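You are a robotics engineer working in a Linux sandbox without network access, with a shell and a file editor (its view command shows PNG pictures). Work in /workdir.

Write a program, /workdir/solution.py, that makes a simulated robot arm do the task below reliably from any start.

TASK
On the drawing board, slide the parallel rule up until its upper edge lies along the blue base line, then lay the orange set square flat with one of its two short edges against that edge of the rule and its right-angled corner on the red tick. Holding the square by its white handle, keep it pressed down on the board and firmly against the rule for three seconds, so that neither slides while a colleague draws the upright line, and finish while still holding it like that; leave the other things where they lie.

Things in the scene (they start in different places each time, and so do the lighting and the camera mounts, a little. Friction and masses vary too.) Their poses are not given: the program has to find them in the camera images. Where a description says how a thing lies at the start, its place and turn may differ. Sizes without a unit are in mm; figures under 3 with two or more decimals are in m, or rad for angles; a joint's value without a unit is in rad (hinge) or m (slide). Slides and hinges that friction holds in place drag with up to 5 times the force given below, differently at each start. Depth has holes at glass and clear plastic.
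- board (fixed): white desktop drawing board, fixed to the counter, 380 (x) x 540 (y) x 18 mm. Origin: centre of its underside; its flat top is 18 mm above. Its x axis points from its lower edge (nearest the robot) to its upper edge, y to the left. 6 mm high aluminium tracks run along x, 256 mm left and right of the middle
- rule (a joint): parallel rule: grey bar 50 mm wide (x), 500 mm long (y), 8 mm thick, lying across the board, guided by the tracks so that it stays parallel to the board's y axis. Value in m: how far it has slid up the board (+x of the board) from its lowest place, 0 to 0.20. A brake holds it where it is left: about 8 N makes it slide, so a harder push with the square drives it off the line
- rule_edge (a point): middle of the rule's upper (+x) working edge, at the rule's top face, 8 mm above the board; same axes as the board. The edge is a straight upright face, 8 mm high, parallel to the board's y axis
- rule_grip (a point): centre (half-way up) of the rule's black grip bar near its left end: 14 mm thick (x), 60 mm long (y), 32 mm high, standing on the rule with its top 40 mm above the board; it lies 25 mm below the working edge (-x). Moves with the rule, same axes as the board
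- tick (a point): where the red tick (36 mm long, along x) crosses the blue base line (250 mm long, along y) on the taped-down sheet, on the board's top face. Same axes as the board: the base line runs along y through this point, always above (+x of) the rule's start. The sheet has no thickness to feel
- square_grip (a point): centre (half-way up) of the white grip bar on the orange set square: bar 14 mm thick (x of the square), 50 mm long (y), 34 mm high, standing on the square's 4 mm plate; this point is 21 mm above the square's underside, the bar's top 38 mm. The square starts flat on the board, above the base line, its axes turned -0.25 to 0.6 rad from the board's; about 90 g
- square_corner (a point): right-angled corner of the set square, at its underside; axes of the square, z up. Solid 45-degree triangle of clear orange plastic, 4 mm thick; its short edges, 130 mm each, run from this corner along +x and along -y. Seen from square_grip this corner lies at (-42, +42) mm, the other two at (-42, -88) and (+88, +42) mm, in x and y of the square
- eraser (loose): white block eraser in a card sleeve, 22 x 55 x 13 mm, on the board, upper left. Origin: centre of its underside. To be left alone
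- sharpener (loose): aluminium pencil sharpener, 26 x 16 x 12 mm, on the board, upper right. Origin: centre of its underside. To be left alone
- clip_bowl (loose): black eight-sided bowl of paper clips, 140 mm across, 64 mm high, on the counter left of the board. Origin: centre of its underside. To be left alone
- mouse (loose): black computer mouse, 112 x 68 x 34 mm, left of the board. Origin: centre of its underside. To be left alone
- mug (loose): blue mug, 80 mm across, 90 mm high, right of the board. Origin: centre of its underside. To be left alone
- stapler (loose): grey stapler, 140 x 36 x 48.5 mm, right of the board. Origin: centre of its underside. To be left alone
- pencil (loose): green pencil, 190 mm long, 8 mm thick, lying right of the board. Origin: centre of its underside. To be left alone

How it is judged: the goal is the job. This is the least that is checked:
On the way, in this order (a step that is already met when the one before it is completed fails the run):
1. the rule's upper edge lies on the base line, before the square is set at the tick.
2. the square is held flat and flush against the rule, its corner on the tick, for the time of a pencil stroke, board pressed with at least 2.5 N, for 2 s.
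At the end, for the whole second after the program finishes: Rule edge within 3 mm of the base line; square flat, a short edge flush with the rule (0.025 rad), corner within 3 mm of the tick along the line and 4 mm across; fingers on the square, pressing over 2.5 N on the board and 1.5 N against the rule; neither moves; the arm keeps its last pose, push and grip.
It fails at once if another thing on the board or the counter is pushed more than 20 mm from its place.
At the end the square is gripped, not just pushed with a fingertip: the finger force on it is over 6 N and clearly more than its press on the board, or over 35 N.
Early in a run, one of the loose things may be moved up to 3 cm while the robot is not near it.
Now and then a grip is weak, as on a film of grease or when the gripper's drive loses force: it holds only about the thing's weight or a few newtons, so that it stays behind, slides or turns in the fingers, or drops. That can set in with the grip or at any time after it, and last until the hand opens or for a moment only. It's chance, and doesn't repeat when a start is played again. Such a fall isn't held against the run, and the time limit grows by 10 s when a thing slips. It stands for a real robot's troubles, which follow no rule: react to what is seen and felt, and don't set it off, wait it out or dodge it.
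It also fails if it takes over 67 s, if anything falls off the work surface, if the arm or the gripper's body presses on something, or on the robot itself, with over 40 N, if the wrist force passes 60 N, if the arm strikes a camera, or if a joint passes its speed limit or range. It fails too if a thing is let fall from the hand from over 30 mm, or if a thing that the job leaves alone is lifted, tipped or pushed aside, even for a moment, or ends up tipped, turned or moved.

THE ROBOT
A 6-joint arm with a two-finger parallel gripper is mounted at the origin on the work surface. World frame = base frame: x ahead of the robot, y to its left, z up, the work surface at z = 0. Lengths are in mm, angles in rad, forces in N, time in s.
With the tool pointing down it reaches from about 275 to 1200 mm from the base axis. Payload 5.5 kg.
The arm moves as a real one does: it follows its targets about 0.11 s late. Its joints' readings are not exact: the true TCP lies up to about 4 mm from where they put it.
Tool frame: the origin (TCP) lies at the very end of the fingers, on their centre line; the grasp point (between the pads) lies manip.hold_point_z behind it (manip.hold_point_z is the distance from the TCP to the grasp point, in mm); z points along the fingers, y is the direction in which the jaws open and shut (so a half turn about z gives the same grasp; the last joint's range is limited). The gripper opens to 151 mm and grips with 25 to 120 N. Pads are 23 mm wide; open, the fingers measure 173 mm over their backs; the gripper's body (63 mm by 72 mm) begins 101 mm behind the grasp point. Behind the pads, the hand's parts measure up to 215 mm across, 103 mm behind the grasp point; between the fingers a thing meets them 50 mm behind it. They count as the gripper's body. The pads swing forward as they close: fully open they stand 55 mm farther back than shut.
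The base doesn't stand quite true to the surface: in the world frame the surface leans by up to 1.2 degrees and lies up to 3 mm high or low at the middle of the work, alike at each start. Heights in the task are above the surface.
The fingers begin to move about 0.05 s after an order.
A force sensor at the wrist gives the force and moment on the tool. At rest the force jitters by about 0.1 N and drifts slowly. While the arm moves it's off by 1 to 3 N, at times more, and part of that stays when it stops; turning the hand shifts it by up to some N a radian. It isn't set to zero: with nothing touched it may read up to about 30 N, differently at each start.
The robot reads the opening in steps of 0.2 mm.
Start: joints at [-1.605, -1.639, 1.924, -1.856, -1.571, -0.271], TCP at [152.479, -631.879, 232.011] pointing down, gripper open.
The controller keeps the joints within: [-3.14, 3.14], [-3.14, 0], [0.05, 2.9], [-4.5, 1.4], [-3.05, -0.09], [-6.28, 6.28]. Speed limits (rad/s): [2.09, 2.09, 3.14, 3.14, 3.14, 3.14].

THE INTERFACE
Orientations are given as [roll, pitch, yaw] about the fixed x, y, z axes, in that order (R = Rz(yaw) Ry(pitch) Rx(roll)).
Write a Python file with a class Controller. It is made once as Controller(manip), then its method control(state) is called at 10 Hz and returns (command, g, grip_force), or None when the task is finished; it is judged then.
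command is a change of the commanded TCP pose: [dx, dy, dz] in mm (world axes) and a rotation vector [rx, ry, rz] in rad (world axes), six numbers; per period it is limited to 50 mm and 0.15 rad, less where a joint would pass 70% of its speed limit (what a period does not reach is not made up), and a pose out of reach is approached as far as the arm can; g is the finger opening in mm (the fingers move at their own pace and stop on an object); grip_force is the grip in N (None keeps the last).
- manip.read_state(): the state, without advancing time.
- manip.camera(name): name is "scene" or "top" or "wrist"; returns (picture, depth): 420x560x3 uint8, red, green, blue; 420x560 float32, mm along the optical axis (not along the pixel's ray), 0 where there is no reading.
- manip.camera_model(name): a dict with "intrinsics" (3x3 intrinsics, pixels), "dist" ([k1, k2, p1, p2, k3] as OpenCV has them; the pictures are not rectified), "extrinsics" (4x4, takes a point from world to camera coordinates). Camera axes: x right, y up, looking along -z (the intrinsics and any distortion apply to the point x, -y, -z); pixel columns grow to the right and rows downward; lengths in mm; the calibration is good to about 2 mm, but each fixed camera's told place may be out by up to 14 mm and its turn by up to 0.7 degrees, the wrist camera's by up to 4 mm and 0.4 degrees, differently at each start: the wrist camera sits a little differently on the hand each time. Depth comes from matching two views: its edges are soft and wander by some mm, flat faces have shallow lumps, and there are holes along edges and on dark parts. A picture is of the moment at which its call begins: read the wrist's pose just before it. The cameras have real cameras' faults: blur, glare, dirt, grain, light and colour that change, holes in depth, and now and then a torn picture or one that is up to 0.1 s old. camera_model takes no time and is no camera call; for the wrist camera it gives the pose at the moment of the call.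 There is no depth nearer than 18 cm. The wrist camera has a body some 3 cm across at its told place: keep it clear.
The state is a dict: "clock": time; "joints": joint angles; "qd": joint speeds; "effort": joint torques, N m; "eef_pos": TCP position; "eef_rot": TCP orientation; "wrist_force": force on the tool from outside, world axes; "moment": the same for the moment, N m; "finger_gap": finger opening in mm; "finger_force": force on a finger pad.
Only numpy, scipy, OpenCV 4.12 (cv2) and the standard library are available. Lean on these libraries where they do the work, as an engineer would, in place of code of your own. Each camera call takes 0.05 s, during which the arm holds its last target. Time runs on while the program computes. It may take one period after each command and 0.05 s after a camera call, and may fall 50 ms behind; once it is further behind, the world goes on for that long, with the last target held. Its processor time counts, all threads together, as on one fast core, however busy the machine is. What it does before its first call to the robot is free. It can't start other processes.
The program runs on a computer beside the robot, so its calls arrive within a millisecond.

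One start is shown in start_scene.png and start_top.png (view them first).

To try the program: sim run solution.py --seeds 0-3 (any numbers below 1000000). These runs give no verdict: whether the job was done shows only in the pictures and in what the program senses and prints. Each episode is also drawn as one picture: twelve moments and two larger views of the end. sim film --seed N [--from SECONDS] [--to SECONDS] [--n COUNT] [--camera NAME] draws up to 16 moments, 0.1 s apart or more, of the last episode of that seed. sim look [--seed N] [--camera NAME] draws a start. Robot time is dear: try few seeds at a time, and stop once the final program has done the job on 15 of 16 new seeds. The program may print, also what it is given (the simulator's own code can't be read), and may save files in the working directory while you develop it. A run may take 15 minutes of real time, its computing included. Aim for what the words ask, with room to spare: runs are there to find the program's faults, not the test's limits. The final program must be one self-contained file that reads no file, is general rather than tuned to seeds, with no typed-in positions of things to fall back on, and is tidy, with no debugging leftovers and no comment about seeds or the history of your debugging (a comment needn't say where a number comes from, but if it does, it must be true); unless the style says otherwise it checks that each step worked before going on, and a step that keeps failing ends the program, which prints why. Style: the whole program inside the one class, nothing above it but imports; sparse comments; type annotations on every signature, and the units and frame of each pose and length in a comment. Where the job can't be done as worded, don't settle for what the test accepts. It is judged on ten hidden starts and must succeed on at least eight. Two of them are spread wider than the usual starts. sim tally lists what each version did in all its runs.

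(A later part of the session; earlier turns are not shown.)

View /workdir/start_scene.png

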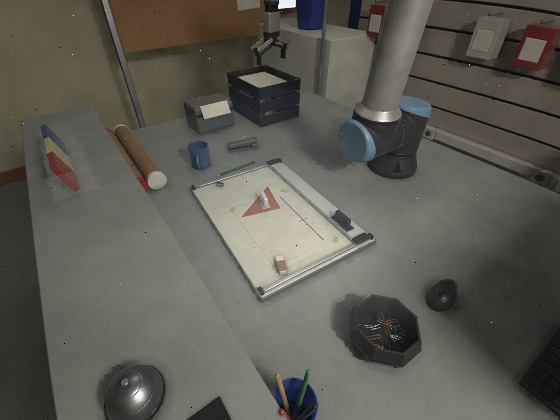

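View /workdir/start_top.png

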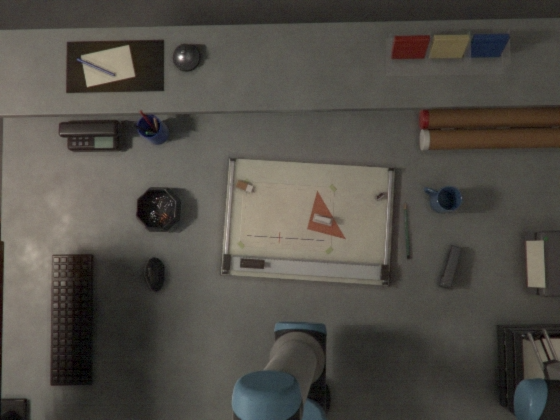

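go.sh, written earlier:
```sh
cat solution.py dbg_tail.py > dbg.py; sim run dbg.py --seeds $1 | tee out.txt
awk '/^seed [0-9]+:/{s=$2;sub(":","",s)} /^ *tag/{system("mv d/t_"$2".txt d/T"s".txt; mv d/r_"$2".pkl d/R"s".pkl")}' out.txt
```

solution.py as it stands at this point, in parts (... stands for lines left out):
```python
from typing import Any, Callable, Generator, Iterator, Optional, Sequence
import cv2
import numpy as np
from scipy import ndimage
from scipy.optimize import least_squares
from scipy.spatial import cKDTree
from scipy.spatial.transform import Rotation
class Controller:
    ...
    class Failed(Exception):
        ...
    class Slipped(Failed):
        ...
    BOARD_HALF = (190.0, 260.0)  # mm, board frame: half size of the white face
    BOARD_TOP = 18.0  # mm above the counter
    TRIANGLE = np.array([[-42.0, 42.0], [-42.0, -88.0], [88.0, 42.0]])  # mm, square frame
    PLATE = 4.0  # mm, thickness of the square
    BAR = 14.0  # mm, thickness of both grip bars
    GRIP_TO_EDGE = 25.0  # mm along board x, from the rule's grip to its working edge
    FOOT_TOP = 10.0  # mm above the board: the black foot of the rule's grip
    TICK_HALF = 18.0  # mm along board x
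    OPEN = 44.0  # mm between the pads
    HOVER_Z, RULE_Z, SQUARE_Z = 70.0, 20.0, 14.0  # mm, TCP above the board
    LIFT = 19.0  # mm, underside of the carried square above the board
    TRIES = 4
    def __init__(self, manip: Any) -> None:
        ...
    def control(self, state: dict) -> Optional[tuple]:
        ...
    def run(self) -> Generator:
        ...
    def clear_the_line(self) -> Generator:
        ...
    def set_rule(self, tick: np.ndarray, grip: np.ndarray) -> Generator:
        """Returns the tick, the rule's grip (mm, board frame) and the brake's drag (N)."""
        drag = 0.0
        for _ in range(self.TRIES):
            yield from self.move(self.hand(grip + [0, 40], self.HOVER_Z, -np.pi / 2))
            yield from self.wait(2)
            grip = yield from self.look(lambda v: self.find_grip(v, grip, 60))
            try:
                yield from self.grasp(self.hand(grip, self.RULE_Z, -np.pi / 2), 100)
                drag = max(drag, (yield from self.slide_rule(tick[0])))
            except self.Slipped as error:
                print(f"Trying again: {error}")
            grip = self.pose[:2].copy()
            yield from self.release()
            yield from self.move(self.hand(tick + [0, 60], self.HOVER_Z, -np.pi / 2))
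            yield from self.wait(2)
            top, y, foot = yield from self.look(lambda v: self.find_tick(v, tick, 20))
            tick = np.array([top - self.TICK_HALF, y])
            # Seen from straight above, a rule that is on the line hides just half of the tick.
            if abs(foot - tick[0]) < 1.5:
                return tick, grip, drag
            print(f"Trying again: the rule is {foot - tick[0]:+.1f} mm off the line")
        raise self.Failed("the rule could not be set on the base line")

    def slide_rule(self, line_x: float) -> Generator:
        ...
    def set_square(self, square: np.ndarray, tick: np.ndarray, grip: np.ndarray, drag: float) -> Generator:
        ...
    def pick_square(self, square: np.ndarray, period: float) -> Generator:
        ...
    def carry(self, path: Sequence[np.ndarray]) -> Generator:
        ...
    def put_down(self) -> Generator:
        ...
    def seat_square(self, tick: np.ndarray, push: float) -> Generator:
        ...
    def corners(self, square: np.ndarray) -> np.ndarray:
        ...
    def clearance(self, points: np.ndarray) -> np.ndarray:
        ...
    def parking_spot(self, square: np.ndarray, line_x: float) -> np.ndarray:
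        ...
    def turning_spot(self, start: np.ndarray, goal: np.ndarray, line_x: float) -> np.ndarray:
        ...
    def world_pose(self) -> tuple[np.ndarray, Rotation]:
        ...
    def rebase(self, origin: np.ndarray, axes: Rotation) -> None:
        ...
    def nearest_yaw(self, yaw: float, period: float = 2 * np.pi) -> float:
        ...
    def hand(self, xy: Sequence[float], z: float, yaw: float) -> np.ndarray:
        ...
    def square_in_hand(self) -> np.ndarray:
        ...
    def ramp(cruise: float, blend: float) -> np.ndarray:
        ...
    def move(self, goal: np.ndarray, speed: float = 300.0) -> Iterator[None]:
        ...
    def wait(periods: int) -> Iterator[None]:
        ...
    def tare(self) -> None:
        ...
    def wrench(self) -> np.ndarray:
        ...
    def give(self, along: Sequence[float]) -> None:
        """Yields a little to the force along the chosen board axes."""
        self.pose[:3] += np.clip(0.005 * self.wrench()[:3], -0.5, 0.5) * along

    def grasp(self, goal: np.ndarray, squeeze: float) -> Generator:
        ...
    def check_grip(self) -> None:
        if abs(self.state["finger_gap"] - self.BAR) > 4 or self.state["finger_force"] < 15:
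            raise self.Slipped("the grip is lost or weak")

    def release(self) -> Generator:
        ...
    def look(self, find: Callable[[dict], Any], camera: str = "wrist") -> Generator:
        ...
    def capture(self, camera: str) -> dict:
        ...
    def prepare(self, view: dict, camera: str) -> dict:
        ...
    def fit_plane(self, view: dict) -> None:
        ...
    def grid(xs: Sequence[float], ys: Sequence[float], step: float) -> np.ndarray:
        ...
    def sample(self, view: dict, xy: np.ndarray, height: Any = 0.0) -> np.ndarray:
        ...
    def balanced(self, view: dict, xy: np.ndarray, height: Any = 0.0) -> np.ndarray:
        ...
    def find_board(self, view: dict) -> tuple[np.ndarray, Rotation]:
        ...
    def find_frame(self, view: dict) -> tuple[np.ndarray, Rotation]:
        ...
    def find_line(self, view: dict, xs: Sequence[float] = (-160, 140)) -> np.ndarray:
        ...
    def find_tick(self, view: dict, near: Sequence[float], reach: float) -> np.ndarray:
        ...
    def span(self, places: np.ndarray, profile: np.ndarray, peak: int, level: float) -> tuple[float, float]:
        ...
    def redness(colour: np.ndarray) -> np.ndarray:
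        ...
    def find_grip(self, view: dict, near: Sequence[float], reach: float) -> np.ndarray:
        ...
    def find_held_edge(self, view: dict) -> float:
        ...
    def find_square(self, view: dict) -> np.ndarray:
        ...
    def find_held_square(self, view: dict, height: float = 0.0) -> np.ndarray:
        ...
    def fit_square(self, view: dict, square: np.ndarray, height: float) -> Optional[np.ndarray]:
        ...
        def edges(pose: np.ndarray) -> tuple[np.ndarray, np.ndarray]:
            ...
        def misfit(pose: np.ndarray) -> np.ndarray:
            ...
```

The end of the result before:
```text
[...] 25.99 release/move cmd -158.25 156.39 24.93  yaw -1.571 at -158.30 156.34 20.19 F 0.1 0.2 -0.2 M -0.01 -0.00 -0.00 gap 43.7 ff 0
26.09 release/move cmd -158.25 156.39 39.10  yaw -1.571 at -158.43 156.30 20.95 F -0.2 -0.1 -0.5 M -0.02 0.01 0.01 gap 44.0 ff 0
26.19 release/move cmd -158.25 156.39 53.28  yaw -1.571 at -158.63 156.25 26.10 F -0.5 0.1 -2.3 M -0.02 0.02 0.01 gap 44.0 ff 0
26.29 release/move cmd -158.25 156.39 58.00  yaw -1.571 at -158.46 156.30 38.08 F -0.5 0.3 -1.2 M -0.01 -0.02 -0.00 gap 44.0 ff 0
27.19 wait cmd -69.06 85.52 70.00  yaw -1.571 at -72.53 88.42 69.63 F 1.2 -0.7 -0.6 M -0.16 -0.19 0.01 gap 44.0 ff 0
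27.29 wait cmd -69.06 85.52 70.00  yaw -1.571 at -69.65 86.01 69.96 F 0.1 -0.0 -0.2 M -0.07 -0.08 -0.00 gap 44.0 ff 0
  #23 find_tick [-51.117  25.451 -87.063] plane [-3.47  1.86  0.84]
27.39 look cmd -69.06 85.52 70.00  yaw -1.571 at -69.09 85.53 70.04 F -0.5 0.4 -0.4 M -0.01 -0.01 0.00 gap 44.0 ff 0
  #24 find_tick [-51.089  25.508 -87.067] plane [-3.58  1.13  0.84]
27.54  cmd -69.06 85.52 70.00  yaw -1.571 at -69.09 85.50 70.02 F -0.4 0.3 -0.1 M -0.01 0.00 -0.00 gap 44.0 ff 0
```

```bash
cd /workdir; python3 - <<'E'
s=open('solution.py').read()
s=s.replace('''        if abs(self.state["finger_gap"] - self.BAR) > 4 or self.state["finger_force"] < 15:
''','''        force = self.state["finger_force"]
        if abs(self.state["finger_gap"] + force / self.PAD_STIFFNESS - self.BAR) > 4 or force < 15:
''')
s=s.replace('''    HOVER_Z,''','''    PAD_STIFFNESS = 17.0  # N per mm of opening
    HOVER_Z,''',1)
s=s.replace('0.005 * self.wrench','0.012 * self.wrench').replace('-np.pi / 2), 100)','-np.pi / 2), 80)').replace('yaw), 70)','yaw), 60)')
open('solution.py','w').write(s)
E
cat > tr.sh <<'E'
awk -v a=$2 -v b=$3 '/^[0-9]/{t=$1} t>=a&&t<=b' d/T$1.txt | grep -v 'set_rule/move\|pick_square/move\|grasp/move\|release/move' | sed 's/set_square\///; s/set_rule\///; s/tilt -\?0.0 -\?0.0 //; s/ plane.*//; s/_square//'
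E
bash go.sh 2; bash tr.sh 2 8.2 60 | head -c 28000
```

```text
seed 2: ran (35.63 s, 0.18 s of it while the program computed)
  peaks (forces smoothed over 0.04 s; joint_speed as a share of its limit): {'wrist_N': 21.68, 'joint_speed': 0.54}
  printed:
    Done: the square is held against the rule at the tick.
    tag 295551 34.28  cmd -27.04 -21.04 13.45 tilt 0.0 0.0 yaw 1.572 at -25.97 -21.14 14.28 F 1.8 -0.1 9.4 M 0.10 -0.60 0.08 gap 11.0 ff 63
seed 2 drawn, picture: /workdir/pics/film_6_2.png
1 run
8.23 grasp cmd -156.84 156.78 20.01 yaw -1.571 at -156.82 156.74 20.05 F 0.1 0.3 0.3 M -0.01 -0.00 -0.00 gap 21.0 ff 0
8.33 grasp cmd -156.84 156.79 20.01 yaw -1.571 at -156.84 156.72 20.02 F -0.0 0.1 -0.1 M -0.01 0.00 0.01 gap 18.2 ff 0
8.43 grasp cmd -156.76 156.79 19.95 yaw -1.571 at -156.49 156.79 20.20 F 6.2 0.2 -4.7 M 0.05 -2.13 0.03 gap 15.3 ff 3
8.53 grasp cmd -156.74 156.77 20.01 yaw -1.571 at -156.15 156.78 20.40 F 1.6 -1.4 5.2 M -0.65 -0.40 0.10 gap 12.9 ff 24
8.63 grasp cmd -156.72 156.76 20.06 yaw -1.571 at -156.14 156.77 20.42 F 2.3 -1.3 3.6 M -0.53 -0.73 0.08 gap 12.7 ff 25
8.73 grasp cmd -156.74 156.71 20.24 yaw -1.571 at -155.74 156.81 20.93 F -2.1 -3.8 15.5 M -1.57 1.02 0.11 gap 9.6 ff 82
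8.83 grasp cmd -156.75 156.67 20.40 yaw -1.571 at -155.71 156.80 20.99 F -0.8 -3.2 13.2 M -1.26 0.53 0.11 gap 9.6 ff 81
  #11 find_held_edge -131.876
8.93 slide_rule/look cmd -156.75 156.67 20.40 yaw -1.571 at -155.80 156.76 21.01 F 2.0 -1.5 7.9 M -0.71 -0.49 0.10 gap 9.3 ff 81
  #12 find_held_edge -131.876
  #13 find_line [-68.318  60.      0.001]
9.08 slide_rule/look cmd -156.75 156.67 20.40 yaw -1.571 at -155.79 156.78 21.06 F 3.9 -0.2 4.2 M -0.30 -1.26 0.11 gap 9.3 ff 81
  #14 find_line [-68.324  60.      0.001]
9.28 slide_rule cmd -155.98 156.67 20.45 yaw -1.571 at -155.81 156.77 21.07 F 3.9 -0.5 4.2 M -0.28 -1.28 0.11 gap 9.3 ff 81
9.43 slide_rule cmd -153.21 156.66 20.54 yaw -1.571 at -155.76 156.74 21.03 F 1.1 -0.4 7.3 M -0.41 -0.23 0.10 gap 9.3 ff 82
9.53 slide_rule cmd -148.42 156.63 20.79 yaw -1.571 at -155.40 156.74 20.94 F -10.5 -3.0 20.8 M -1.16 4.13 0.11 gap 9.3 ff 84
9.63 slide_rule cmd -142.86 156.60 21.00 yaw -1.571 at -153.06 156.73 20.97 F -10.6 -2.5 18.1 M -0.94 4.17 0.09 gap 9.3 ff 84
9.73 slide_rule cmd -137.31 156.58 21.18 yaw -1.571 at -148.85 156.75 21.04 F -10.6 -1.6 14.9 M -0.53 4.18 0.10 gap 9.3 ff 83
9.83 slide_rule cmd -131.75 156.57 21.33 yaw -1.571 at -143.73 156.72 21.12 F -10.3 -0.1 12.4 M -0.14 4.17 0.08 gap 9.3 ff 83
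9.93 slide_rule cmd -126.20 156.58 21.46 yaw -1.571 at -138.42 156.74 21.14 F -10.7 0.1 10.5 M 0.12 4.15 0.09 gap 9.3 ff 82
10.03 slide_rule cmd -120.64 156.60 21.57 yaw -1.571 at -133.00 156.70 21.17 F -10.9 1.6 9.8 M 0.31 4.15 0.10 gap 9.3 ff 82
10.13 slide_rule cmd -115.09 156.61 21.67 yaw -1.571 at -127.60 156.72 21.22 F -10.5 1.0 7.9 M 0.43 4.14 0.08 gap 9.3 ff 82
10.23 slide_rule cmd -109.53 156.62 21.75 yaw -1.571 at -122.10 156.73 21.27 F -11.0 1.0 7.0 M 0.48 4.14 0.09 gap 9.3 ff 82
10.33 slide_rule cmd -104.74 156.64 21.82 yaw -1.571 at -116.68 156.73 21.23 F -10.4 1.6 5.7 M 0.54 4.13 0.09 gap 9.3 ff 82
10.43 slide_rule cmd -101.97 156.66 21.88 yaw -1.571 at -111.32 156.73 21.29 F -10.5 1.7 5.3 M 0.58 4.07 0.09 gap 9.3 ff 82
10.53 slide_rule cmd -101.20 156.68 21.93 yaw -1.571 at -106.71 156.74 21.32 F -10.1 2.0 3.8 M 0.62 3.95 0.09 gap 9.3 ff 81
10.63 slide_rule cmd -101.20 156.71 21.96 yaw -1.571 at -103.87 156.77 21.34 F -9.8 1.9 2.6 M 0.62 3.84 0.09 gap 9.3 ff 81
10.73 slide_rule cmd -101.20 156.73 22.00 yaw -1.571 at -102.76 156.72 21.34 F -9.6 2.1 2.9 M 0.57 3.80 0.09 gap 9.3 ff 82
  #15 find_held_edge -78.824
10.83 slide_rule/look cmd -101.20 156.73 22.00 yaw -1.571 at -102.58 156.76 21.34 F -9.7 1.6 2.6 M 0.50 3.80 0.09 gap 9.3 ff 82
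  #16 find_held_edge -78.824
  #17 find_line [-68.394  60.      0.001]
10.98 slide_rule/look cmd -101.20 156.73 22.00 yaw -1.571 at -102.54 156.76 21.34 F -9.4 1.6 2.1 M 0.48 3.73 0.08 gap 9.3 ff 82
  #18 find_line [-68.388  60.      0.001]
11.18 slide_rule cmd -100.48 156.75 22.02 yaw -1.571 at -102.62 156.77 21.31 F -9.3 1.5 2.2 M 0.49 3.72 0.08 gap 9.3 ff 82
11.33 slide_rule cmd -97.87 156.77 22.05 yaw -1.571 at -102.47 156.72 21.32 F -10.0 1.5 2.2 M 0.42 3.84 0.09 gap 9.3 ff 82
11.43 slide_rule cmd -94.09 156.79 22.08 yaw -1.571 at -101.64 156.77 21.34 F -10.3 1.6 2.8 M 0.34 3.96 0.09 gap 9.3 ff 82
11.53 slide_rule cmd -91.48 156.80 22.11 yaw -1.571 at -99.28 156.77 21.37 F -10.4 1.0 2.2 M 0.27 4.02 0.08 gap 9.3 ff 82
11.63 slide_rule cmd -90.76 156.81 22.13 yaw -1.571 at -96.02 156.75 21.37 F -10.3 1.2 1.6 M 0.26 3.94 0.10 gap 9.3 ff 82
11.73 slide_rule cmd -90.76 156.83 22.15 yaw -1.571 at -93.48 156.76 21.41 F -9.5 1.1 1.5 M 0.29 3.84 0.12 gap 9.3 ff 82
11.83 slide_rule cmd -90.76 156.83 22.17 yaw -1.571 at -92.49 156.77 21.38 F -9.4 0.8 1.7 M 0.26 3.80 0.11 gap 9.3 ff 82
  #19 find_held_edge -68.388
11.93 slide_rule/look cmd -90.76 156.83 22.17 yaw -1.571 at -92.28 156.77 21.38 F -9.4 0.9 1.4 M 0.21 3.81 0.09 gap 9.3 ff 82
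  #20 find_held_edge -68.388
12.08 release/wait cmd -90.76 156.83 22.17 yaw -1.571 at -92.25 156.76 21.39 F -9.6 0.7 1.3 M 0.20 3.77 0.09 gap 9.3 ff 82
12.23 release/wait cmd -90.76 156.83 22.17 yaw -1.571 at -92.39 156.68 21.01 F -0.1 -0.7 -1.1 M -0.09 0.19 0.00 gap 15.8 ff 0
12.33 release/wait cmd -90.76 156.83 22.17 yaw -1.571 at -90.87 156.81 22.07 F 0.4 0.3 0.1 M 0.00 -0.02 0.00 gap 31.5 ff 0
13.33 wait cmd -70.98 81.19 70.00 yaw -1.571 at -73.36 91.37 68.53 F 0.6 -1.2 -0.2 M -0.34 -0.10 -0.00 gap 44.0 ff 0
13.43 wait cmd -70.98 81.19 70.00 yaw -1.571 at -71.34 83.22 69.78 F 0.2 -0.8 -0.0 M -0.22 -0.06 -0.00 gap 44.0 ff 0
  #21 find_tick [-51.014  25.508 -68.632]
13.53 look cmd -70.98 81.19 70.00 yaw -1.571 at -70.97 81.39 70.02 F -0.1 0.5 -0.1 M -0.05 -0.01 -0.00 gap 44.0 ff 0
  #22 find_tick [-51.02   25.539 -68.522]
14.53 pick/wait cmd 35.78 37.81 80.00 yaw -1.395 at 31.56 39.49 79.70 F 0.8 -0.3 -0.7 M -0.08 -0.22 0.00 gap 44.0 ff 0
14.63 pick/wait cmd 35.78 37.81 80.00 yaw -1.395 at 35.06 38.02 79.94 F 0.6 0.4 0.3 M -0.04 -0.08 -0.00 gap 44.0 ff 0
  #23 find [45.353 -7.113 -2.965]
14.73 pick/look cmd 35.78 37.81 80.00 yaw -1.395 at 35.68 37.79 79.95 F 0.1 0.4 -0.0 M 0.00 -0.02 -0.00 gap 44.0 ff 0
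  #24 find [45.34  -7.132 -2.966]
15.33 pick/grasp cmd 45.34 -7.13 49.50 yaw -1.395 at 43.36 1.73 55.78 F 0.0 0.0 0.0 M 0.00 0.00 0.00 gap 44.0 ff 0
15.43 pick/grasp cmd 45.34 -7.13 47.50 yaw -1.395 at 44.76 -5.40 50.91 F 0.4 -0.2 0.1 M 0.08 -0.00 -0.00 gap 44.0 ff 0
15.53 pick/grasp cmd 45.34 -7.13 43.50 yaw -1.395 at 45.21 -6.99 49.37 F -0.0 0.8 0.7 M 0.24 0.02 0.00 gap 44.0 ff 0
15.63 pick/grasp cmd 45.34 -7.13 38.00 yaw -1.395 at 45.42 -7.16 47.36 F 0.1 1.1 1.0 M 0.27 0.02 -0.00 gap 44.0 ff 0
15.73 pick/grasp cmd 45.34 -7.13 32.00 yaw -1.395 at 45.43 -7.17 43.57 F 0.5 1.1 1.4 M 0.27 0.04 0.00 gap 44.0 ff 0
15.83 pick/grasp cmd 45.34 -7.13 26.00 yaw -1.395 at 45.42 -7.15 38.38 F 0.2 1.1 1.1 M 0.27 0.04 -0.00 gap 44.0 ff 0
15.93 pick/grasp cmd 45.34 -7.13 20.50 yaw -1.395 at 45.37 -7.15 32.52 F 0.7 1.3 0.9 M 0.28 0.04 0.00 gap 44.0 ff 0
16.03 pick/grasp cmd 45.34 -7.13 16.50 yaw -1.395 at 45.33 -7.13 26.56 F 0.3 0.5 0.7 M 0.28 0.05 0.00 gap 44.0 ff 0
16.13 pick/grasp cmd 45.34 -7.13 14.50 yaw -1.395 at 45.30 -7.17 21.20 F -0.1 1.0 -0.0 M 0.28 0.05 0.00 gap 44.0 ff 0
16.23 pick/grasp cmd 45.34 -7.13 14.00 yaw -1.395 at 45.23 -7.15 17.20 F 0.8 0.5 0.4 M 0.27 0.05 0.01 gap 44.0 ff 0
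16.33 pick/grasp cmd 45.34 -7.13 14.00 yaw -1.395 at 45.21 -7.19 14.92 F 0.4 1.1 0.5 M 0.27 0.04 0.00 gap 44.0 ff 0
16.43 pick/grasp cmd 45.34 -7.13 14.00 yaw -1.395 at 45.21 -7.15 14.13 F 0.0 0.0 0.0 M 0.00 0.00 0.00 gap 44.0 ff 0
16.53 pick/grasp cmd 45.34 -7.13 14.00 yaw -1.395 at 45.31 -7.16 14.05 F 0.0 0.2 0.1 M 0.01 -0.01 -0.00 gap 37.8 ff 0
16.63 pick/grasp cmd 45.34 -7.13 14.01 yaw -1.395 at 45.30 -7.16 13.98 F -0.2 0.3 0.4 M 0.01 -0.00 -0.01 gap 24.4 ff 0
16.73 pick/grasp cmd 45.34 -7.12 14.01 yaw -1.395 at 45.33 -7.15 14.03 F 0.2 0.1 0.2 M 0.00 -0.01 -0.01 gap 21.0 ff 0
16.83 pick/grasp cmd 45.34 -7.12 14.01 yaw -1.395 at 45.26 -7.12 13.97 F 0.2 0.2 0.2 M 0.01 -0.00 -0.00 gap 18.2 ff 0
16.93 pick/grasp cmd 45.34 -7.12 14.01 yaw -1.395 at 45.38 -7.16 14.05 F -0.1 0.0 0.2 M 0.01 -0.00 -0.01 gap 15.1 ff 0
17.03 pick/grasp cmd 45.34 -7.12 14.05 yaw -1.395 at 45.60 -7.16 14.30 F -0.1 0.3 3.4 M 0.15 0.05 -0.00 gap 12.9 ff 25
17.13 pick/grasp cmd 45.34 -7.12 14.08 yaw -1.395 at 45.55 -7.13 14.24 F 0.3 0.2 2.0 M 0.05 -0.08 0.00 gap 12.9 ff 25
17.23 pick/grasp cmd 45.35 -7.12 14.14 yaw -1.395 at 45.96 -7.20 14.59 F 0.5 0.1 5.1 M 0.03 -0.25 -0.00 gap 11.0 ff 62
17.33 pick/grasp cmd 45.36 -7.11 14.19 yaw -1.395 at 45.94 -7.18 14.60 F 0.9 0.3 3.9 M 0.03 -0.47 -0.01 gap 11.0 ff 62
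  #25 find_held [44.648 -6.984 -2.969]
17.43 pick/look cmd 45.36 -7.11 14.19 yaw -1.395 at 45.90 -7.15 14.60 F 0.8 -0.0 3.8 M 0.02 -0.41 -0.01 gap 11.0 ff 62
  #26 find_held [44.609 -6.984 -2.969]
17.58 pick/carry cmd 45.36 -7.11 16.56 yaw -1.395 at 45.85 -7.18 14.59 F 0.8 0.0 3.6 M 0.03 -0.41 -0.01 gap 11.0 ff 62
17.73 pick/carry cmd 45.36 -7.11 23.69 yaw -1.395 at 45.47 -7.13 14.78 F -0.4 -0.1 -1.5 M 0.02 0.03 -0.00 gap 11.0 ff 62
17.83 pick/carry cmd 45.36 -7.11 30.81 yaw -1.395 at 45.04 -7.10 17.10 F -0.0 0.4 -1.6 M 0.02 0.02 -0.00 gap 11.0 ff 62
17.93 pick/carry cmd 45.36 -7.11 33.19 yaw -1.395 at 45.20 -7.12 23.14 F -0.3 -0.3 -1.0 M 0.01 -0.01 -0.01 gap 11.0 ff 62
18.03 pick/wait cmd 45.36 -7.11 33.19 yaw -1.395 at 45.42 -7.14 29.49 F -0.1 -0.6 0.5 M 0.01 -0.02 0.00 gap 11.0 ff 62
18.13 pick/wait cmd 45.36 -7.11 33.19 yaw -1.395 at 45.50 -7.16 32.54 F -0.1 0.4 -0.2 M 0.02 -0.01 -0.01 gap 11.0 ff 62
  #27 find_held [44.193 -7.195 -2.97 ]
18.23 pick/look cmd 45.36 -7.11 33.19 yaw -1.395 at 45.38 -7.12 33.11 F 0.1 0.2 -0.5 M 0.00 -0.01 -0.01 gap 11.0 ff 62
  #28 find_held [44.051 -7.181 -2.97 ]
18.38 carry cmd 46.89 -7.83 33.19 yaw -1.395 at 45.25 -7.11 33.15 F 0.2 0.1 -0.5 M 0.01 -0.00 -0.01 gap 11.0 ff 62
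18.53 carry cmd 49.96 -9.28 33.19 yaw -1.395 at 45.49 -7.31 33.10 F -0.3 0.5 -1.0 M 0.03 0.04 -0.01 gap 11.0 ff 62
18.63 carry cmd 51.49 -10.00 33.19 yaw -1.395 at 46.91 -7.93 33.09 F -0.3 0.4 -1.0 M 0.03 0.04 -0.00 gap 11.0 ff 62
18.73 carry cmd 51.49 -10.00 33.19 yaw -1.384 at 49.41 -9.06 33.16 F 0.3 0.3 -0.8 M -0.01 -0.05 -0.00 gap 11.0 ff 62
18.83 carry cmd 51.49 -10.00 33.19 yaw -1.339 at 51.03 -9.83 33.19 F 0.4 0.1 -0.6 M -0.02 -0.05 -0.01 gap 11.0 ff 62
18.93 carry cmd 51.49 -10.00 33.19 yaw -1.249 at 51.32 -10.01 33.14 F -0.1 0.2 -0.6 M 0.01 -0.02 -0.01 gap 11.0 ff 62
19.03 carry cmd 51.49 -10.00 33.19 yaw -1.125 at 51.39 -10.00 33.13 F -0.5 0.3 -1.0 M 0.02 -0.00 -0.01 gap 11.0 ff 62
19.13 carry cmd 51.49 -10.00 33.19 yaw -0.991 at 51.38 -10.03 33.12 F 0.4 -0.1 -0.8 M 0.02 0.00 -0.02 gap 11.0 ff 62
19.23 carry cmd 51.49 -10.00 33.19 yaw -0.856 at 51.37 -10.02 33.11 F -0.1 -0.3 -0.6 M 0.04 -0.00 -0.02 gap 11.0 ff 62
19.33 carry cmd 51.49 -10.00 33.19 yaw -0.721 at 51.40 -10.04 33.17 F -0.3 0.2 -0.9 M 0.05 0.00 -0.01 gap 11.0 ff 62
19.43 carry cmd 51.49 -10.00 33.19 yaw -0.586 at 51.40 -10.01 33.16 F -0.4 1.0 -1.5 M 0.06 0.01 -0.02 gap 11.0 ff 62
19.53 carry cmd 51.49 -10.00 33.19 yaw -0.451 at 51.39 -10.01 33.12 F 0.2 0.5 -0.9 M 0.06 0.03 -0.02 gap 11.0 ff 62
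19.63 carry cmd 51.49 -10.00 33.19 yaw -0.317 at 51.42 -10.00 33.16 F 0.3 0.0 -1.0 M 0.07 0.03 -0.02 gap 11.0 ff 62
19.73 carry cmd 51.49 -10.00 33.19 yaw -0.182 at 51.39 -10.00 33.13 F -0.4 0.6 -0.4 M 0.08 0.04 -0.02 gap 11.0 ff 62
19.83 carry cmd 51.49 -10.00 33.19 yaw -0.047 at 51.40 -10.01 33.13 F -0.2 0.3 -0.8 M 0.08 0.05 -0.02 gap 11.0 ff 62
19.93 carry cmd 51.49 -10.00 33.19 yaw 0.088 at 51.41 -10.02 33.17 F -0.3 0.9 -1.2 M 0.08 0.06 -0.02 gap 11.0 ff 62
20.03 carry cmd 51.49 -10.00 33.19 yaw 0.223 at 51.37 -10.06 33.13 F -0.7 0.9 -0.0 M 0.08 0.07 -0.03 gap 11.0 ff 62
20.13 carry cmd 51.49 -10.00 33.19 yaw 0.358 at 51.37 -10.03 33.11 F -0.2 1.2 -0.8 M 0.09 0.09 -0.03 gap 11.0 ff 62
20.23 carry cmd 51.49 -10.00 33.19 yaw 0.492 at 51.44 -10.02 33.18 F 0.4 2.4 -0.9 M 0.08 0.10 -0.04 gap 11.0 ff 62
20.33 carry cmd 51.49 -10.00 33.19 yaw 0.627 at 51.42 -10.03 33.16 F -0.2 0.6 -0.6 M 0.08 0.11 -0.03 gap 11.0 ff 62
20.43 carry cmd 51.49 -10.00 33.19 yaw 0.762 at 51.43 -10.05 33.17 F -0.9 1.3 -0.6 M 0.07 0.13 -0.04 gap 11.0 ff 62
20.53 carry cmd 51.49 -10.00 33.19 yaw 0.897 at 51.40 -10.00 33.14 F -0.6 1.5 -1.4 M 0.08 0.13 -0.04 gap 11.0 ff 62
20.63 carry cmd 51.49 -10.00 33.19 yaw 1.032 at 51.37 -10.02 33.13 F -1.1 2.4 -0.5 M 0.06 0.15 -0.04 gap 11.0 ff 62
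20.73 carry cmd 51.49 -10.00 33.19 yaw 1.166 at 51.42 -9.99 33.13 F -1.2 1.7 -0.9 M 0.06 0.16 -0.05 gap 11.0 ff 62
20.83 carry cmd 51.49 -10.00 33.19 yaw 1.301 at 51.39 -10.01 33.13 F -1.7 1.3 -0.7 M 0.05 0.16 -0.04 gap 11.0 ff 62
20.93 carry cmd 51.49 -10.00 33.19 yaw 1.425 at 51.36 -10.02 33.11 F -0.8 1.1 -0.4 M 0.04 0.17 -0.04 gap 11.0 ff 62
21.03 carry cmd 51.49 -10.00 33.19 yaw 1.515 at 51.37 -10.03 33.14 F -1.3 1.9 -0.2 M 0.03 0.18 -0.03 gap 11.0 ff 62
21.13 carry cmd 51.49 -10.00 33.19 yaw 1.560 at 51.42 -10.03 33.18 F -1.7 0.6 -0.8 M 0.02 0.17 -0.04 gap 11.0 ff 62
21.23 carry cmd 51.49 -10.00 33.19 yaw 1.571 at 51.41 -10.04 33.16 F -2.1 1.9 -0.9 M -0.00 0.17 -0.03 gap 11.0 ff 62
21.33 carry cmd 50.06 -10.34 33.19 yaw 1.571 at 51.40 -10.03 33.15 F -1.7 1.3 -0.2 M 0.00 0.18 -0.03 gap 11.0 ff 62
21.43 carry cmd 44.35 -11.71 33.19 yaw 1.571 at 51.20 -10.10 33.19 F -1.1 1.0 -0.8 M 0.01 0.14 -0.04 gap 11.0 ff 62
21.53 carry cmd 32.93 -14.46 33.19 yaw 1.571 at 49.34 -10.56 33.17 F -0.6 1.2 -0.7 M 0.02 0.04 -0.04 gap 11.0 ff 62
21.63 carry cmd 17.23 -18.23 33.19 yaw 1.571 at 43.56 -11.91 33.11 F -0.9 1.4 -0.8 M 0.05 -0.00 -0.05 gap 11.0 ff 62
21.73 carry cmd 1.53 -22.00 33.19 yaw 1.571 at 32.90 -14.56 33.20 F -0.6 1.1 0.1 M 0.03 0.02 -0.04 gap 11.0 ff 62
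21.83 carry cmd -9.88 -24.75 33.19 yaw 1.571 at 18.25 -18.05 33.22 F -0.2 -0.1 -1.1 M 0.01 0.15 -0.04 gap 11.0 ff 62
21.93 carry cmd -15.59 -26.12 33.19 yaw 1.571 at 3.36 -21.58 33.18 F -1.6 0.3 -0.7 M -0.02 0.31 -0.05 gap 11.0 ff 62
22.03 carry cmd -17.02 -26.46 33.19 yaw 1.571 at -8.04 -24.25 33.15 F -1.9 0.5 -0.4 M -0.04 0.37 -0.04 gap 11.0 ff 62
22.13 seat/carry cmd -17.02 -26.46 29.01 yaw 1.571 at -14.34 -25.79 33.16 F -2.2 0.6 -0.1 M -0.03 0.34 -0.04 gap 11.0 ff 62
22.23 seat/carry cmd -17.02 -26.46 20.67 yaw 1.571 at -16.49 -26.31 32.53 F -1.5 0.7 0.0 M -0.02 0.23 -0.04 gap 11.0 ff 62
22.33 seat/carry cmd -17.02 -26.46 16.50 yaw 1.571 at -16.78 -26.45 28.62 F -1.1 0.9 0.6 M -0.00 0.18 -0.04 gap 11.0 ff 62
22.43 seat/wait cmd -17.02 -26.46 16.50 yaw 1.571 at -17.08 -26.49 21.89 F -1.7 0.7 -1.1 M 0.01 0.19 -0.05 gap 11.0 ff 62
22.53 seat/wait cmd -17.02 -26.46 16.50 yaw 1.571 at -17.28 -26.48 17.53 F -1.3 0.7 -1.6 M 0.00 0.19 -0.04 gap 11.0 ff 62
22.63 seat/wait cmd -17.02 -26.46 16.50 yaw 1.571 at -17.25 -26.49 16.53 F -1.5 1.0 -0.7 M 0.00 0.17 -0.04 gap 11.0 ff 62
22.73 seat cmd -17.02 -26.46 16.35 yaw 1.571 at -17.20 -26.45 16.41 F 0.0 0.0 0.0 M 0.00 0.00 0.00 gap 11.0 ff 62
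22.83 seat cmd -17.02 -26.46 16.20 yaw 1.571 at -17.12 -26.48 16.44 F -0.1 -0.1 -0.4 M 0.01 -0.00 -0.00 gap 11.0 ff 62
22.93 seat cmd -17.02 -26.46 16.05 yaw 1.571 at -17.08 -26.47 16.33 F 0.2 -0.3 -0.2 M 0.00 0.00 0.01 gap 11.0 ff 62
23.03 seat cmd -17.02 -26.46 15.90 yaw 1.571 at -17.13 -26.48 16.15 F 0.2 -0.2 -0.2 M 0.01 0.00 0.01 gap 11.0 ff 62
23.13 seat cmd -17.02 -26.46 15.75 yaw 1.571 at -17.13 -26.51 16.01 F -0.1 -0.1 -0.0 M 0.01 -0.00 0.01 gap 11.0 ff 62
23.23 seat cmd -17.02 -26.46 15.60 yaw 1.571 at -17.12 -26.48 15.87 F 0.2 -0.0 0.0 M 0.01 -0.00 0.01 gap 11.0 ff 62
23.33 seat cmd -17.02 -26.46 15.45 yaw 1.571 at -17.12 -26.43 15.73 F 0.2 0.0 0.2 M 0.01 -0.00 0.00 gap 11.0 ff 62
23.43 seat cmd -17.02 -26.46 15.30 yaw 1.571 at -17.05 -26.47 15.62 F 0.2 -0.1 -0.2 M 0.00 -0.00 0.01 gap 11.0 ff 62
23.53 seat cmd -17.02 -26.46 15.15 yaw 1.571 at -17.12 -26.49 15.42 F 0.3 -0.2 -0.0 M 0.00 -0.01 -0.00 gap 11.0 ff 62
23.63 seat cmd -17.02 -26.46 15.00 yaw 1.571 at -17.09 -26.48 15.29 F -0.0 -0.2 0.1 M 0.00 0.00 0.00 gap 11.0 ff 62
23.73 seat cmd -17.02 -26.46 14.85 yaw 1.571 at -17.09 -26.47 15.16 F 0.2 0.0 -0.0 M 0.01 -0.00 0.00 gap 11.0 ff 62
23.83 seat cmd -17.02 -26.46 14.70 yaw 1.571 at -17.15 -26.47 14.96 F 0.1 -0.2 0.1 M -0.00 -0.01 0.00 gap 11.0 ff 62
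23.93 seat cmd -17.02 -26.46 14.55 yaw 1.571 at -17.10 -26.48 14.85 F -0.1 -0.3 -0.0 M 0.00 -0.01 0.01 gap 11.0 ff 62
24.03 seat cmd -17.02 -26.46 14.40 yaw 1.571 at -17.11 -26.50 14.68 F -0.0 0.0 0.2 M -0.01 0.01 0.02 gap 11.0 ff 62
24.13 seat cmd -17.02 -26.46 14.25 yaw 1.571 at -17.06 -26.46 14.57 F -0.2 -0.2 1.7 M -0.01 0.11 0.01 gap 11.0 ff 62
24.23 seat cmd -17.02 -26.46 14.10 yaw 1.571 at -17.00 -26.47 14.49 F -0.1 -0.4 2.7 M -0.01 0.20 0.03 gap 11.0 ff 62
24.33 seat cmd -17.02 -26.46 13.95 yaw 1.571 at -16.91 -26.49 14.41 F -0.6 -0.5 4.0 M 0.00 0.28 0.02 gap 11.0 ff 62
24.43 seat cmd -17.02 -26.46 13.80 yaw 1.571 at -16.84 -26.48 14.33 F -1.2 -0.3 6.3 M 0.10 0.53 0.02 gap 11.0 ff 63
24.53 seat cmd -17.02 -26.46 13.65 yaw 1.571 at -16.67 -26.50 14.33 F -1.8 -0.2 8.8 M 0.14 0.78 0.02 gap 11.0 ff 63
24.63 seat/wait cmd -17.02 -26.46 13.65 yaw 1.571 at -16.53 -26.51 14.33 F -2.4 -0.1 11.1 M 0.16 1.01 0.01 gap 11.0 ff 63
24.73 seat/wait cmd -17.02 -26.46 13.65 yaw 1.571 at -16.46 -26.50 14.28 F -2.7 -0.3 12.2 M 0.16 1.15 0.01 gap 11.0 ff 63
24.83 seat/wait cmd -17.02 -26.46 13.65 yaw 1.571 at -16.42 -26.55 14.28 F -2.7 -0.2 12.5 M 0.17 1.19 0.01 gap 11.0 ff 63
24.93 seat/wait cmd -17.02 -26.46 13.65 yaw 1.571 at -16.38 -26.53 14.34 F -2.9 -0.2 12.5 M 0.17 1.19 0.01 gap 11.0 ff 63
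25.03 seat/wait cmd -17.02 -26.46 13.65 yaw 1.571 at -16.39 -26.51 14.33 F -2.8 -0.3 12.5 M 0.17 1.19 0.01 gap 11.0 ff 63
25.13 seat/wait cmd -17.02 -26.46 13.65 yaw 1.571 at -16.43 -26.50 14.29 F -2.6 -0.3 12.7 M 0.17 1.19 0.01 gap 11.0 ff 63
25.23 seat cmd -17.02 -26.46 13.70 yaw 1.571 at -16.41 -26.49 14.30 F -2.8 -0.2 12.6 M 0.16 1.19 0.01 gap 11.0 ff 64
25.33 seat cmd -17.02 -26.46 13.75 yaw 1.571 at -16.42 -26.51 14.31 F -2.3 -0.3 12.2 M 0.17 1.07 0.01 gap 11.0 ff 63
25.43 seat cmd -17.02 -26.46 13.80 yaw 1.571 at -16.46 -26.49 14.30 F -1.9 -0.3 10.5 M 0.17 0.76 0.02 gap 11.0 ff 63
25.53 seat cmd -17.02 -26.46 13.85 yaw 1.571 at -16.43 -26.53 14.31 F -0.9 -0.3 8.9 M 0.17 0.43 0.02 gap 11.0 ff 63
25.63 seat cmd -17.02 -26.46 13.90 yaw 1.571 at -16.45 -26.51 14.31 F 0.1 -0.2 7.3 M 0.17 0.10 0.01 gap 11.0 ff 63
25.73 seat cmd -17.02 -26.46 13.95 yaw 1.571 at -16.48 -26.51 14.29 F 0.8 -0.0 5.8 M 0.18 -0.21 0.01 gap 11.0 ff 62
25.83 seat cmd -17.02 -26.46 14.00 yaw 1.571 at -16.51 -26.50 14.32 F 1.2 -0.3 4.9 M 0.17 -0.35 -0.01 gap 11.0 ff 62
25.93 seat cmd -17.02 -26.46 14.05 yaw 1.571 at -16.51 -26.52 14.34 F 1.1 -0.2 4.6 M 0.17 -0.32 -0.00 gap 11.0 ff 62
26.03 seat cmd -17.02 -26.46 14.10 yaw 1.571 at -16.60 -26.50 14.35 F 1.1 -0.1 4.1 M 0.16 -0.30 -0.01 gap 11.0 ff 62
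26.13 seat cmd -17.02 -26.46 14.15 yaw 1.571 at -16.63 -26.50 14.37 F 0.9 0.0 3.7 M 0.18 -0.28 -0.02 gap 11.0 ff 62
26.23 seat cmd -17.02 -26.46 14.20 yaw 1.571 at -16.66 -26.49 14.41 F 1.0 -0.3 3.5 M 0.19 -0.27 -0.01 gap 11.0 ff 62
26.33 seat cmd -17.02 -26.46 14.25 yaw 1.571 at -16.74 -26.46 14.39 F 0.6 0.0 3.1 M 0.18 -0.23 -0.02 gap 11.0 ff 62
26.43 seat cmd -17.02 -26.46 14.30 yaw 1.571 at -16.74 -26.49 14.45 F 0.8 -0.2 2.8 M 0.19 -0.22 -0.02 gap 11.0 ff 62
26.53 seat cmd -17.02 -26.46 14.35 yaw 1.571 at -16.78 -26.47 14.45 F 0.7 0.0 2.4 M 0.19 -0.20 -0.01 gap 11.0 ff 62
26.63 seat cmd -17.02 -26.46 14.40 yaw 1.571 at -16.81 -26.49 14.51 F 0.6 -0.2 2.1 M 0.17 -0.19 -0.01 gap 11.0 ff 62
26.73 seat/wait cmd -17.02 -26.46 14.40 yaw 1.571 at -16.85 -26.48 14.48 F 0.6 -0.3 1.8 M 0.16 -0.16 -0.01 gap 11.0 ff 62
26.83 seat/wait cmd -17.02 -26.46 14.40 yaw 1.571 at -16.89 -26.48 14.52 F 0.7 -0.3 1.6 M 0.14 -0.14 -0.01 gap 11.0 ff 62
26.93 seat/wait cmd -17.02 -26.46 14.40 yaw 1.571 at -16.93 -26.47 14.52 F 0.5 -0.2 1.5 M 0.15 -0.16 -0.01 gap 11.0 ff 62
  #29 find_held [-15.666 -27.012  -0.001]
  #29 find_tick [-49.159  20.362 -67.371]
27.03 seat/look cmd -17.02 -26.46 14.40 yaw 1.571 at -16.91 -26.45 14.52 F 0.3 -0.2 1.6 M 0.15 -0.16 -0.00 gap 11.0 ff 62
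  #30 find_held [-15.668 -27.053  -0.001]
  #30 find_tick [-49.162  20.365 -67.492]
27.18 seat/carry cmd -18.85 -25.11 14.40 yaw 1.571 at -16.86 -26.48 14.54 F 0.5 -0.1 1.7 M 0.15 -0.16 -0.01 gap 11.0 ff 62
27.33 seat/carry cmd -22.51 -22.40 14.40 yaw 1.571 at -17.19 -26.23 14.57 F 0.6 -0.9 1.6 M -0.06 -0.19 -0.01 gap 11.0 ff 62
27.43 seat/carry cmd -24.34 -21.04 14.40 yaw 1.572 at -18.90 -24.98 14.57 F 0.3 -0.9 1.7 M -0.08 -0.19 -0.01 gap 11.0 ff 62
27.53 seat/wait cmd -24.34 -21.04 14.40 yaw 1.572 at -21.85 -22.87 14.52 F 0.3 -0.5 1.5 M -0.00 -0.10 -0.01 gap 11.0 ff 62
27.63 seat/wait cmd -24.34 -21.04 14.40 yaw 1.572 at -23.71 -21.48 14.53 F 0.2 -0.4 1.4 M 0.00 -0.09 -0.01 gap 11.0 ff 62
27.73 seat/wait cmd -24.34 -21.04 14.40 yaw 1.572 at -24.12 -21.12 14.57 F 0.5 -0.1 1.7 M -0.03 -0.12 -0.01 gap 11.0 ff 62
27.83 seat cmd -24.49 -21.04 14.40 yaw 1.572 at -24.23 -21.10 14.54 F 0.6 -0.3 1.8 M -0.03 -0.13 -0.00 gap 11.0 ff 62
27.93 seat cmd -24.64 -21.04 14.40 yaw 1.572 at -24.22 -21.08 14.55 F 0.6 0.0 1.3 M 0.02 -0.16 -0.01 gap 11.0 ff 62
28.03 seat cmd -24.79 -21.04 14.40 yaw 1.572 at -24.35 -21.05 14.51 F 0.8 -0.1 1.4 M 0.06 -0.16 -0.01 gap 11.0 ff 62
28.13 seat cmd -24.94 -21.04 14.40 yaw 1.572 at -24.49 -21.12 14.55 F 0.7 -0.0 1.5 M 0.08 -0.15 -0.01 gap 11.0 ff 62
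28.23 seat cmd -25.09 -21.04 14.40 yaw 1.572 at -24.65 -21.07 14.53 F 0.9 0.0 1.6 M 0.07 -0.16 -0.01 gap 11.0 ff 62
28.33 seat cmd -25.24 -21.04 14.40 yaw 1.572 at -24.81 -21.05 14.53 F 0.6 -0.0 1.6 M 0.07 -0.16 -0.01 gap 11.0 ff 62
28.43 seat cmd -25.39 -21.04 14.40 yaw 1.572 at -24.93 -21.09 14.53 F 0.8 -0.0 1.4 M 0.08 -0.16 -0.01 gap 11.0 ff 62
28.53 seat cmd -25.54 -21.04 14.40 yaw 1.572 at -25.06 -21.04 14.55 F 0.9 -0.0 1.5 M 0.08 -0.15 -0.00 gap 11.0 ff 62
28.63 seat cmd -25.69 -21.04 14.40 yaw 1.572 at -25.21 -21.07 14.56 F 1.1 0.0 1.4 M 0.07 -0.15 -0.01 gap 11.0 ff 62
28.73 seat cmd -25.84 -21.04 14.40 yaw 1.572 at -25.41 -21.08 14.51 F 1.2 -0.1 1.7 M 0.07 -0.15 -0.01 gap 11.0 ff 62
28.83 seat cmd -25.99 -21.04 14.40 yaw 1.572 at -25.54 -21.06 14.55 F 1.0 -0.1 1.7 M 0.09 -0.16 -0.01 gap 11.0 ff 62
28.93 seat cmd -26.14 -21.04 14.40 yaw 1.572 at -25.71 -21.03 14.53 F 1.3 0.1 1.1 M 0.11 -0.30 0.03 gap 11.0 ff 62
29.03 seat cmd -26.29 -21.04 14.40 yaw 1.572 at -25.82 -21.04 14.54 F 1.7 0.2 0.5 M 0.18 -0.50 0.07 gap 11.0 ff 62
29.13 seat cmd -26.44 -21.04 14.40 yaw 1.572 at -25.87 -21.06 14.59 F 2.2 0.3 0.6 M 0.25 -0.72 0.09 gap 11.0 ff 62
29.23 seat cmd -26.59 -21.04 14.40 yaw 1.572 at -25.95 -21.05 14.63 F 3.0 0.5 0.5 M 0.28 -1.06 0.09 gap 11.0 ff 62
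29.33 seat cmd -26.74 -21.04 14.40 yaw 1.572 at -26.01 -21.04 14.67 F 3.7 0.5 -0.1 M 0.32 -1.37 0.09 gap 11.0 ff 62
29.43 seat cmd -26.89 -21.04 14.40 yaw 1.572 at -26.04 -21.01 14.72 F 4.3 0.7 -0.3 M 0.34 -1.67 0.08 gap 11.0 ff 61
29.53 seat cmd -27.04 -21.04 14.40 yaw 1.572 at -26.10 -21.06 14.77 F 5.1 0.7 -0.7 M 0.38 -1.97 0.09 gap 11.0 ff 61
29.63 seat/wait cmd -27.04 -21.04 14.40 yaw 1.572 at -26.16 -21.03 14.82 F 5.7 0.8 -1.1 M 0.42 -2.28 0.08 gap 11.0 ff 61
29.73 seat/wait cmd -27.04 -21.04 14.40 yaw 1.572 at -26.18 -21.04 14.87 F 6.2 0.9 -1.1 M 0.44 -2.50 0.09 gap 11.0 ff 61
29.83 seat/wait cmd -27.04 -21.04 14.40 yaw 1.572 at -26.20 -21.06 14.89 F 6.3 0.8 -1.1 M 0.45 -2.53 0.09 gap 11.0 ff 61
29.93 seat/wait cmd -27.04 -21.04 14.40 yaw 1.572 at -26.17 -21.00 14.91 F 6.3 1.0 -1.4 M 0.45 -2.53 0.09 gap 11.0 ff 61
30.03 seat/wait cmd -27.04 -21.04 14.40 yaw 1.572 at -26.24 -21.03 14.85 F 6.4 0.9 -1.2 M 0.45 -2.53 0.09 gap 11.0 ff 61
30.13 seat/wait cmd -27.04 -21.04 14.40 yaw 1.572 at -26.25 -21.03 14.84 F 6.5 0.7 -1.2 M 0.45 -2.54 0.09 gap 11.0 ff 61
30.23 seat cmd -27.04 -21.04 14.35 yaw 1.572 at -26.19 -21.07 14.89 F 6.3 0.8 -1.2 M 0.45 -2.53 0.09 gap 11.0 ff 61
30.33 seat cmd -27.04 -21.04 14.30 yaw 1.572 at -26.18 -21.04 14.88 F 6.3 0.6 -0.8 M 0.45 -2.48 0.10 gap 11.0 ff 61
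30.43 seat cmd -27.04 -21.04 14.25 yaw 1.572 at -26.22 -21.06 14.83 F 5.9 0.9 -0.2 M 0.45 -2.36 0.09 gap 11.0 ff 62
30.53 seat cmd -27.04 -21.04 14.20 yaw 1.572 at -26.15 -21.03 14.83 F 5.9 1.0 -0.1 M 0.46 -2.32 0.08 gap 11.0 ff 62
30.63 seat cmd -27.04 -21.04 14.15 yaw 1.572 at -26.18 -21.04 14.79 F 5.5 0.9 0.3 M 0.47 -2.27 0.09 gap 11.0 ff 62
30.73 seat cmd -27.04 -21.04 14.10 yaw 1.572 at -26.13 -21.04 14.76 F 5.9 1.0 0.8 M 0.48 -2.22 0.08 gap 11.0 ff 62
30.83 seat cmd -27.04 -21.04 14.05 yaw 1.572 at -26.14 -21.03 14.71 F 5.5 1.0 0.9 M 0.47 -2.16 0.08 gap 11.0 ff 62
30.93 seat cmd -27.04 -21.04 14.00 yaw 1.572 at -26.13 -21.04 14.69 F 5.6 0.9 1.5 M 0.47 -2.11 0.09 gap 11.0 ff 62
31.03 seat cmd -27.04 -21.04 13.95 yaw 1.572 at -26.09 -21.08 14.66 F 5.4 0.9 1.8 M 0.48 -2.06 0.08 gap 11.0 ff 62
31.13 seat cmd -27.04 -21.04 13.90 yaw 1.572 at -26.10 -21.07 14.61 F 5.5 0.8 2.2 M 0.48 -2.01 0.09 gap 11.0 ff 62
31.23 seat cmd -27.04 -21.04 13.85 yaw 1.572 at -26.08 -21.02 14.59 F 5.3 1.0 2.5 M 0.47 -1.95 0.08 gap 11.0 ff 62
31.33 seat cmd -27.04 -21.04 13.80 yaw 1.572 at -26.10 -21.04 14.53 F 5.4 0.6 2.7 M 0.42 -1.90 0.09 gap 11.0 ff 62
31.43 seat cmd -27.04 -21.04 13.75 yaw 1.572 at -26.05 -21.08 14.52 F 5.1 0.6 3.2 M 0.38 -1.83 0.09 gap 11.0 ff 62
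31.53 seat cmd -27.04 -21.04 13.70 yaw 1.572 at -26.02 -21.09 14.50 F 5.0 0.3 3.6 M 0.34 -1.78 0.09 gap 11.0 ff 62
31.63 seat cmd -27.04 -21.04 13.65 yaw 1.572 at -26.02 -21.09 14.45 F 4.8 0.5 3.6 M 0.30 -1.72 0.08 gap 11.0 ff 62
31.73 seat cmd -27.04 -21.04 13.60 yaw 1.572 at -26.02 -21.13 14.41 F 4.6 0.3 4.3 M 0.26 -1.65 0.08 gap 11.0 ff 62
31.83 seat cmd -27.04 -21.04 13.55 yaw 1.572 at -26.02 -21.11 14.36 F 4.6 -0.1 4.7 M 0.19 -1.56 0.09 gap 11.0 ff 62
31.93 seat cmd -27.04 -21.04 13.50 yaw 1.572 at -26.03 -21.11 14.32 F 4.3 -0.1 5.1 M 0.14 -1.43 0.08 gap 11.0 ff 62
32.03 seat cmd -27.04 -21.04 13.45 yaw 1.572 at -25.99 -21.14 14.31 F 3.4 -0.1 6.4 M 0.11 -1.19 0.08 gap 11.0 ff 63
32.13 seat/wait cmd -27.04 -21.04 13.45 yaw 1.572 at -25.94 -21.16 14.33 F 2.5 -0.4 8.1 M 0.11 -0.83 0.08 gap 11.0 ff 63
32.23 seat/wait cmd -27.04 -21.04 13.45 yaw 1.572 at -25.98 -21.14 14.29 F 2.1 -0.4 9.1 M 0.10 -0.61 0.08 gap 11.0 ff 63
32.33 seat/wait cmd -27.04 -21.04 13.45 yaw 1.572 at -25.93 -21.17 14.30 F 2.0 -0.2 9.2 M 0.09 -0.59 0.08 gap 11.0 ff 63
32.43 seat/wait cmd -27.04 -21.04 13.45 yaw 1.572 at -25.96 -21.15 14.29 F 1.7 -0.2 9.1 M 0.09 -0.60 0.07 gap 11.0 ff 63
32.53 seat/wait cmd -27.04 -21.04 13.45 yaw 1.572 at -25.99 -21.14 14.29 F 1.9 -0.3 9.0 M 0.11 -0.60 0.08 gap 11.0 ff 63
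32.63 seat/wait cmd -27.04 -21.04 13.45 yaw 1.572 at -25.95 -21.16 14.30 F 1.9 -0.4 9.3 M 0.09 -0.59 0.09 gap 11.0 ff 63
32.73 seat/wait cmd -27.04 -21.04 13.45 yaw 1.572 at -25.98 -21.13 14.30 F 1.8 -0.3 9.1 M 0.10 -0.61 0.09 gap 11.0 ff 63
32.83 seat/wait cmd -27.04 -21.04 13.45 yaw 1.572 at -25.96 -21.13 14.29 F 1.9 -0.4 9.2 M 0.10 -0.60 0.08 gap 11.0 ff 63
32.93 seat/wait cmd -27.04 -21.04 13.45 yaw 1.572 at -26.02 -21.15 14.25 F 1.6 -0.3 9.0 M 0.09 -0.60 0.08 gap 11.0 ff 63
33.03 seat/wait cmd -27.04 -21.04 13.45 yaw 1.572 at -25.96 -21.15 14.29 F 1.8 -0.2 9.0 M 0.11 -0.61 0.07 gap 11.0 ff 63
33.13 seat/wait cmd -27.04 -21.04 13.45 yaw 1.572 at -25.95 -21.14 14.31 F 1.8 -0.3 9.1 M 0.10 -0.60 0.08 gap 11.0 ff 63
33.23 seat/wait cmd -27.04 -21.04 13.45 yaw 1.572 at -25.99 -21.14 14.27 F 1.7 -0.4 9.0 M 0.11 -0.60 0.08 gap 11.0 ff 63
33.33 seat/wait cmd -27.04 -21.04 13.45 yaw 1.572 at -25.92 -21.15 14.34 F 1.8 -0.3 9.1 M 0.10 -0.60 0.08 gap 11.0 ff 63
33.43 seat/wait cmd -27.04 -21.04 13.45 yaw 1.572 at -25.95 -21.13 14.30 F 2.0 -0.2 9.1 M 0.10 -0.60 0.09 gap 11.0 ff 63
33.53 seat/wait cmd -27.04 -21.04 13.45 yaw 1.572 at -25.96 -21.14 14.31 F 1.9 -0.3 9.3 M 0.10 -0.59 0.08 gap 11.0 ff 63
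33.63 seat/wait cmd -27.04 -21.04 13.45 yaw 1.572 at -25.99 -21.13 14.28 F 1.7 -0.2 9.3 M 0.10 -0.60 0.07 gap 11.0 ff 63
33.73 seat/wait cmd -27.04 -21.04 13.45 yaw 1.572 at -25.98 -21.17 14.27 F 1.9 -0.2 9.1 M 0.10 -0.60 0.08 gap 11.0 ff 63
33.83 seat/wait cmd -27.04 -21.04 13.45 yaw 1.572 at -25.96 -21.12 14.29 F 2.0 -0.4 9.3 M 0.10 -0.60 0.08 gap 11.0 ff 63
33.93 seat/wait cmd -27.04 -21.04 13.45 yaw 1.572 at -25.99 -21.13 14.27 F 2.0 -0.4 9.2 M 0.11 -0.61 0.08 gap 11.0 ff 63
34.03 seat/wait cmd -27.04 -21.04 13.45 yaw 1.572 at -25.96 -21.12 14.31 F 2.0 -0.1 9.2 M 0.09 -0.60 0.08 gap 11.0 ff 63
  #31 find_held [-25.009 -21.638   0.001]
34.13 seat/look cmd -27.04 -21.04 13.45 yaw
```

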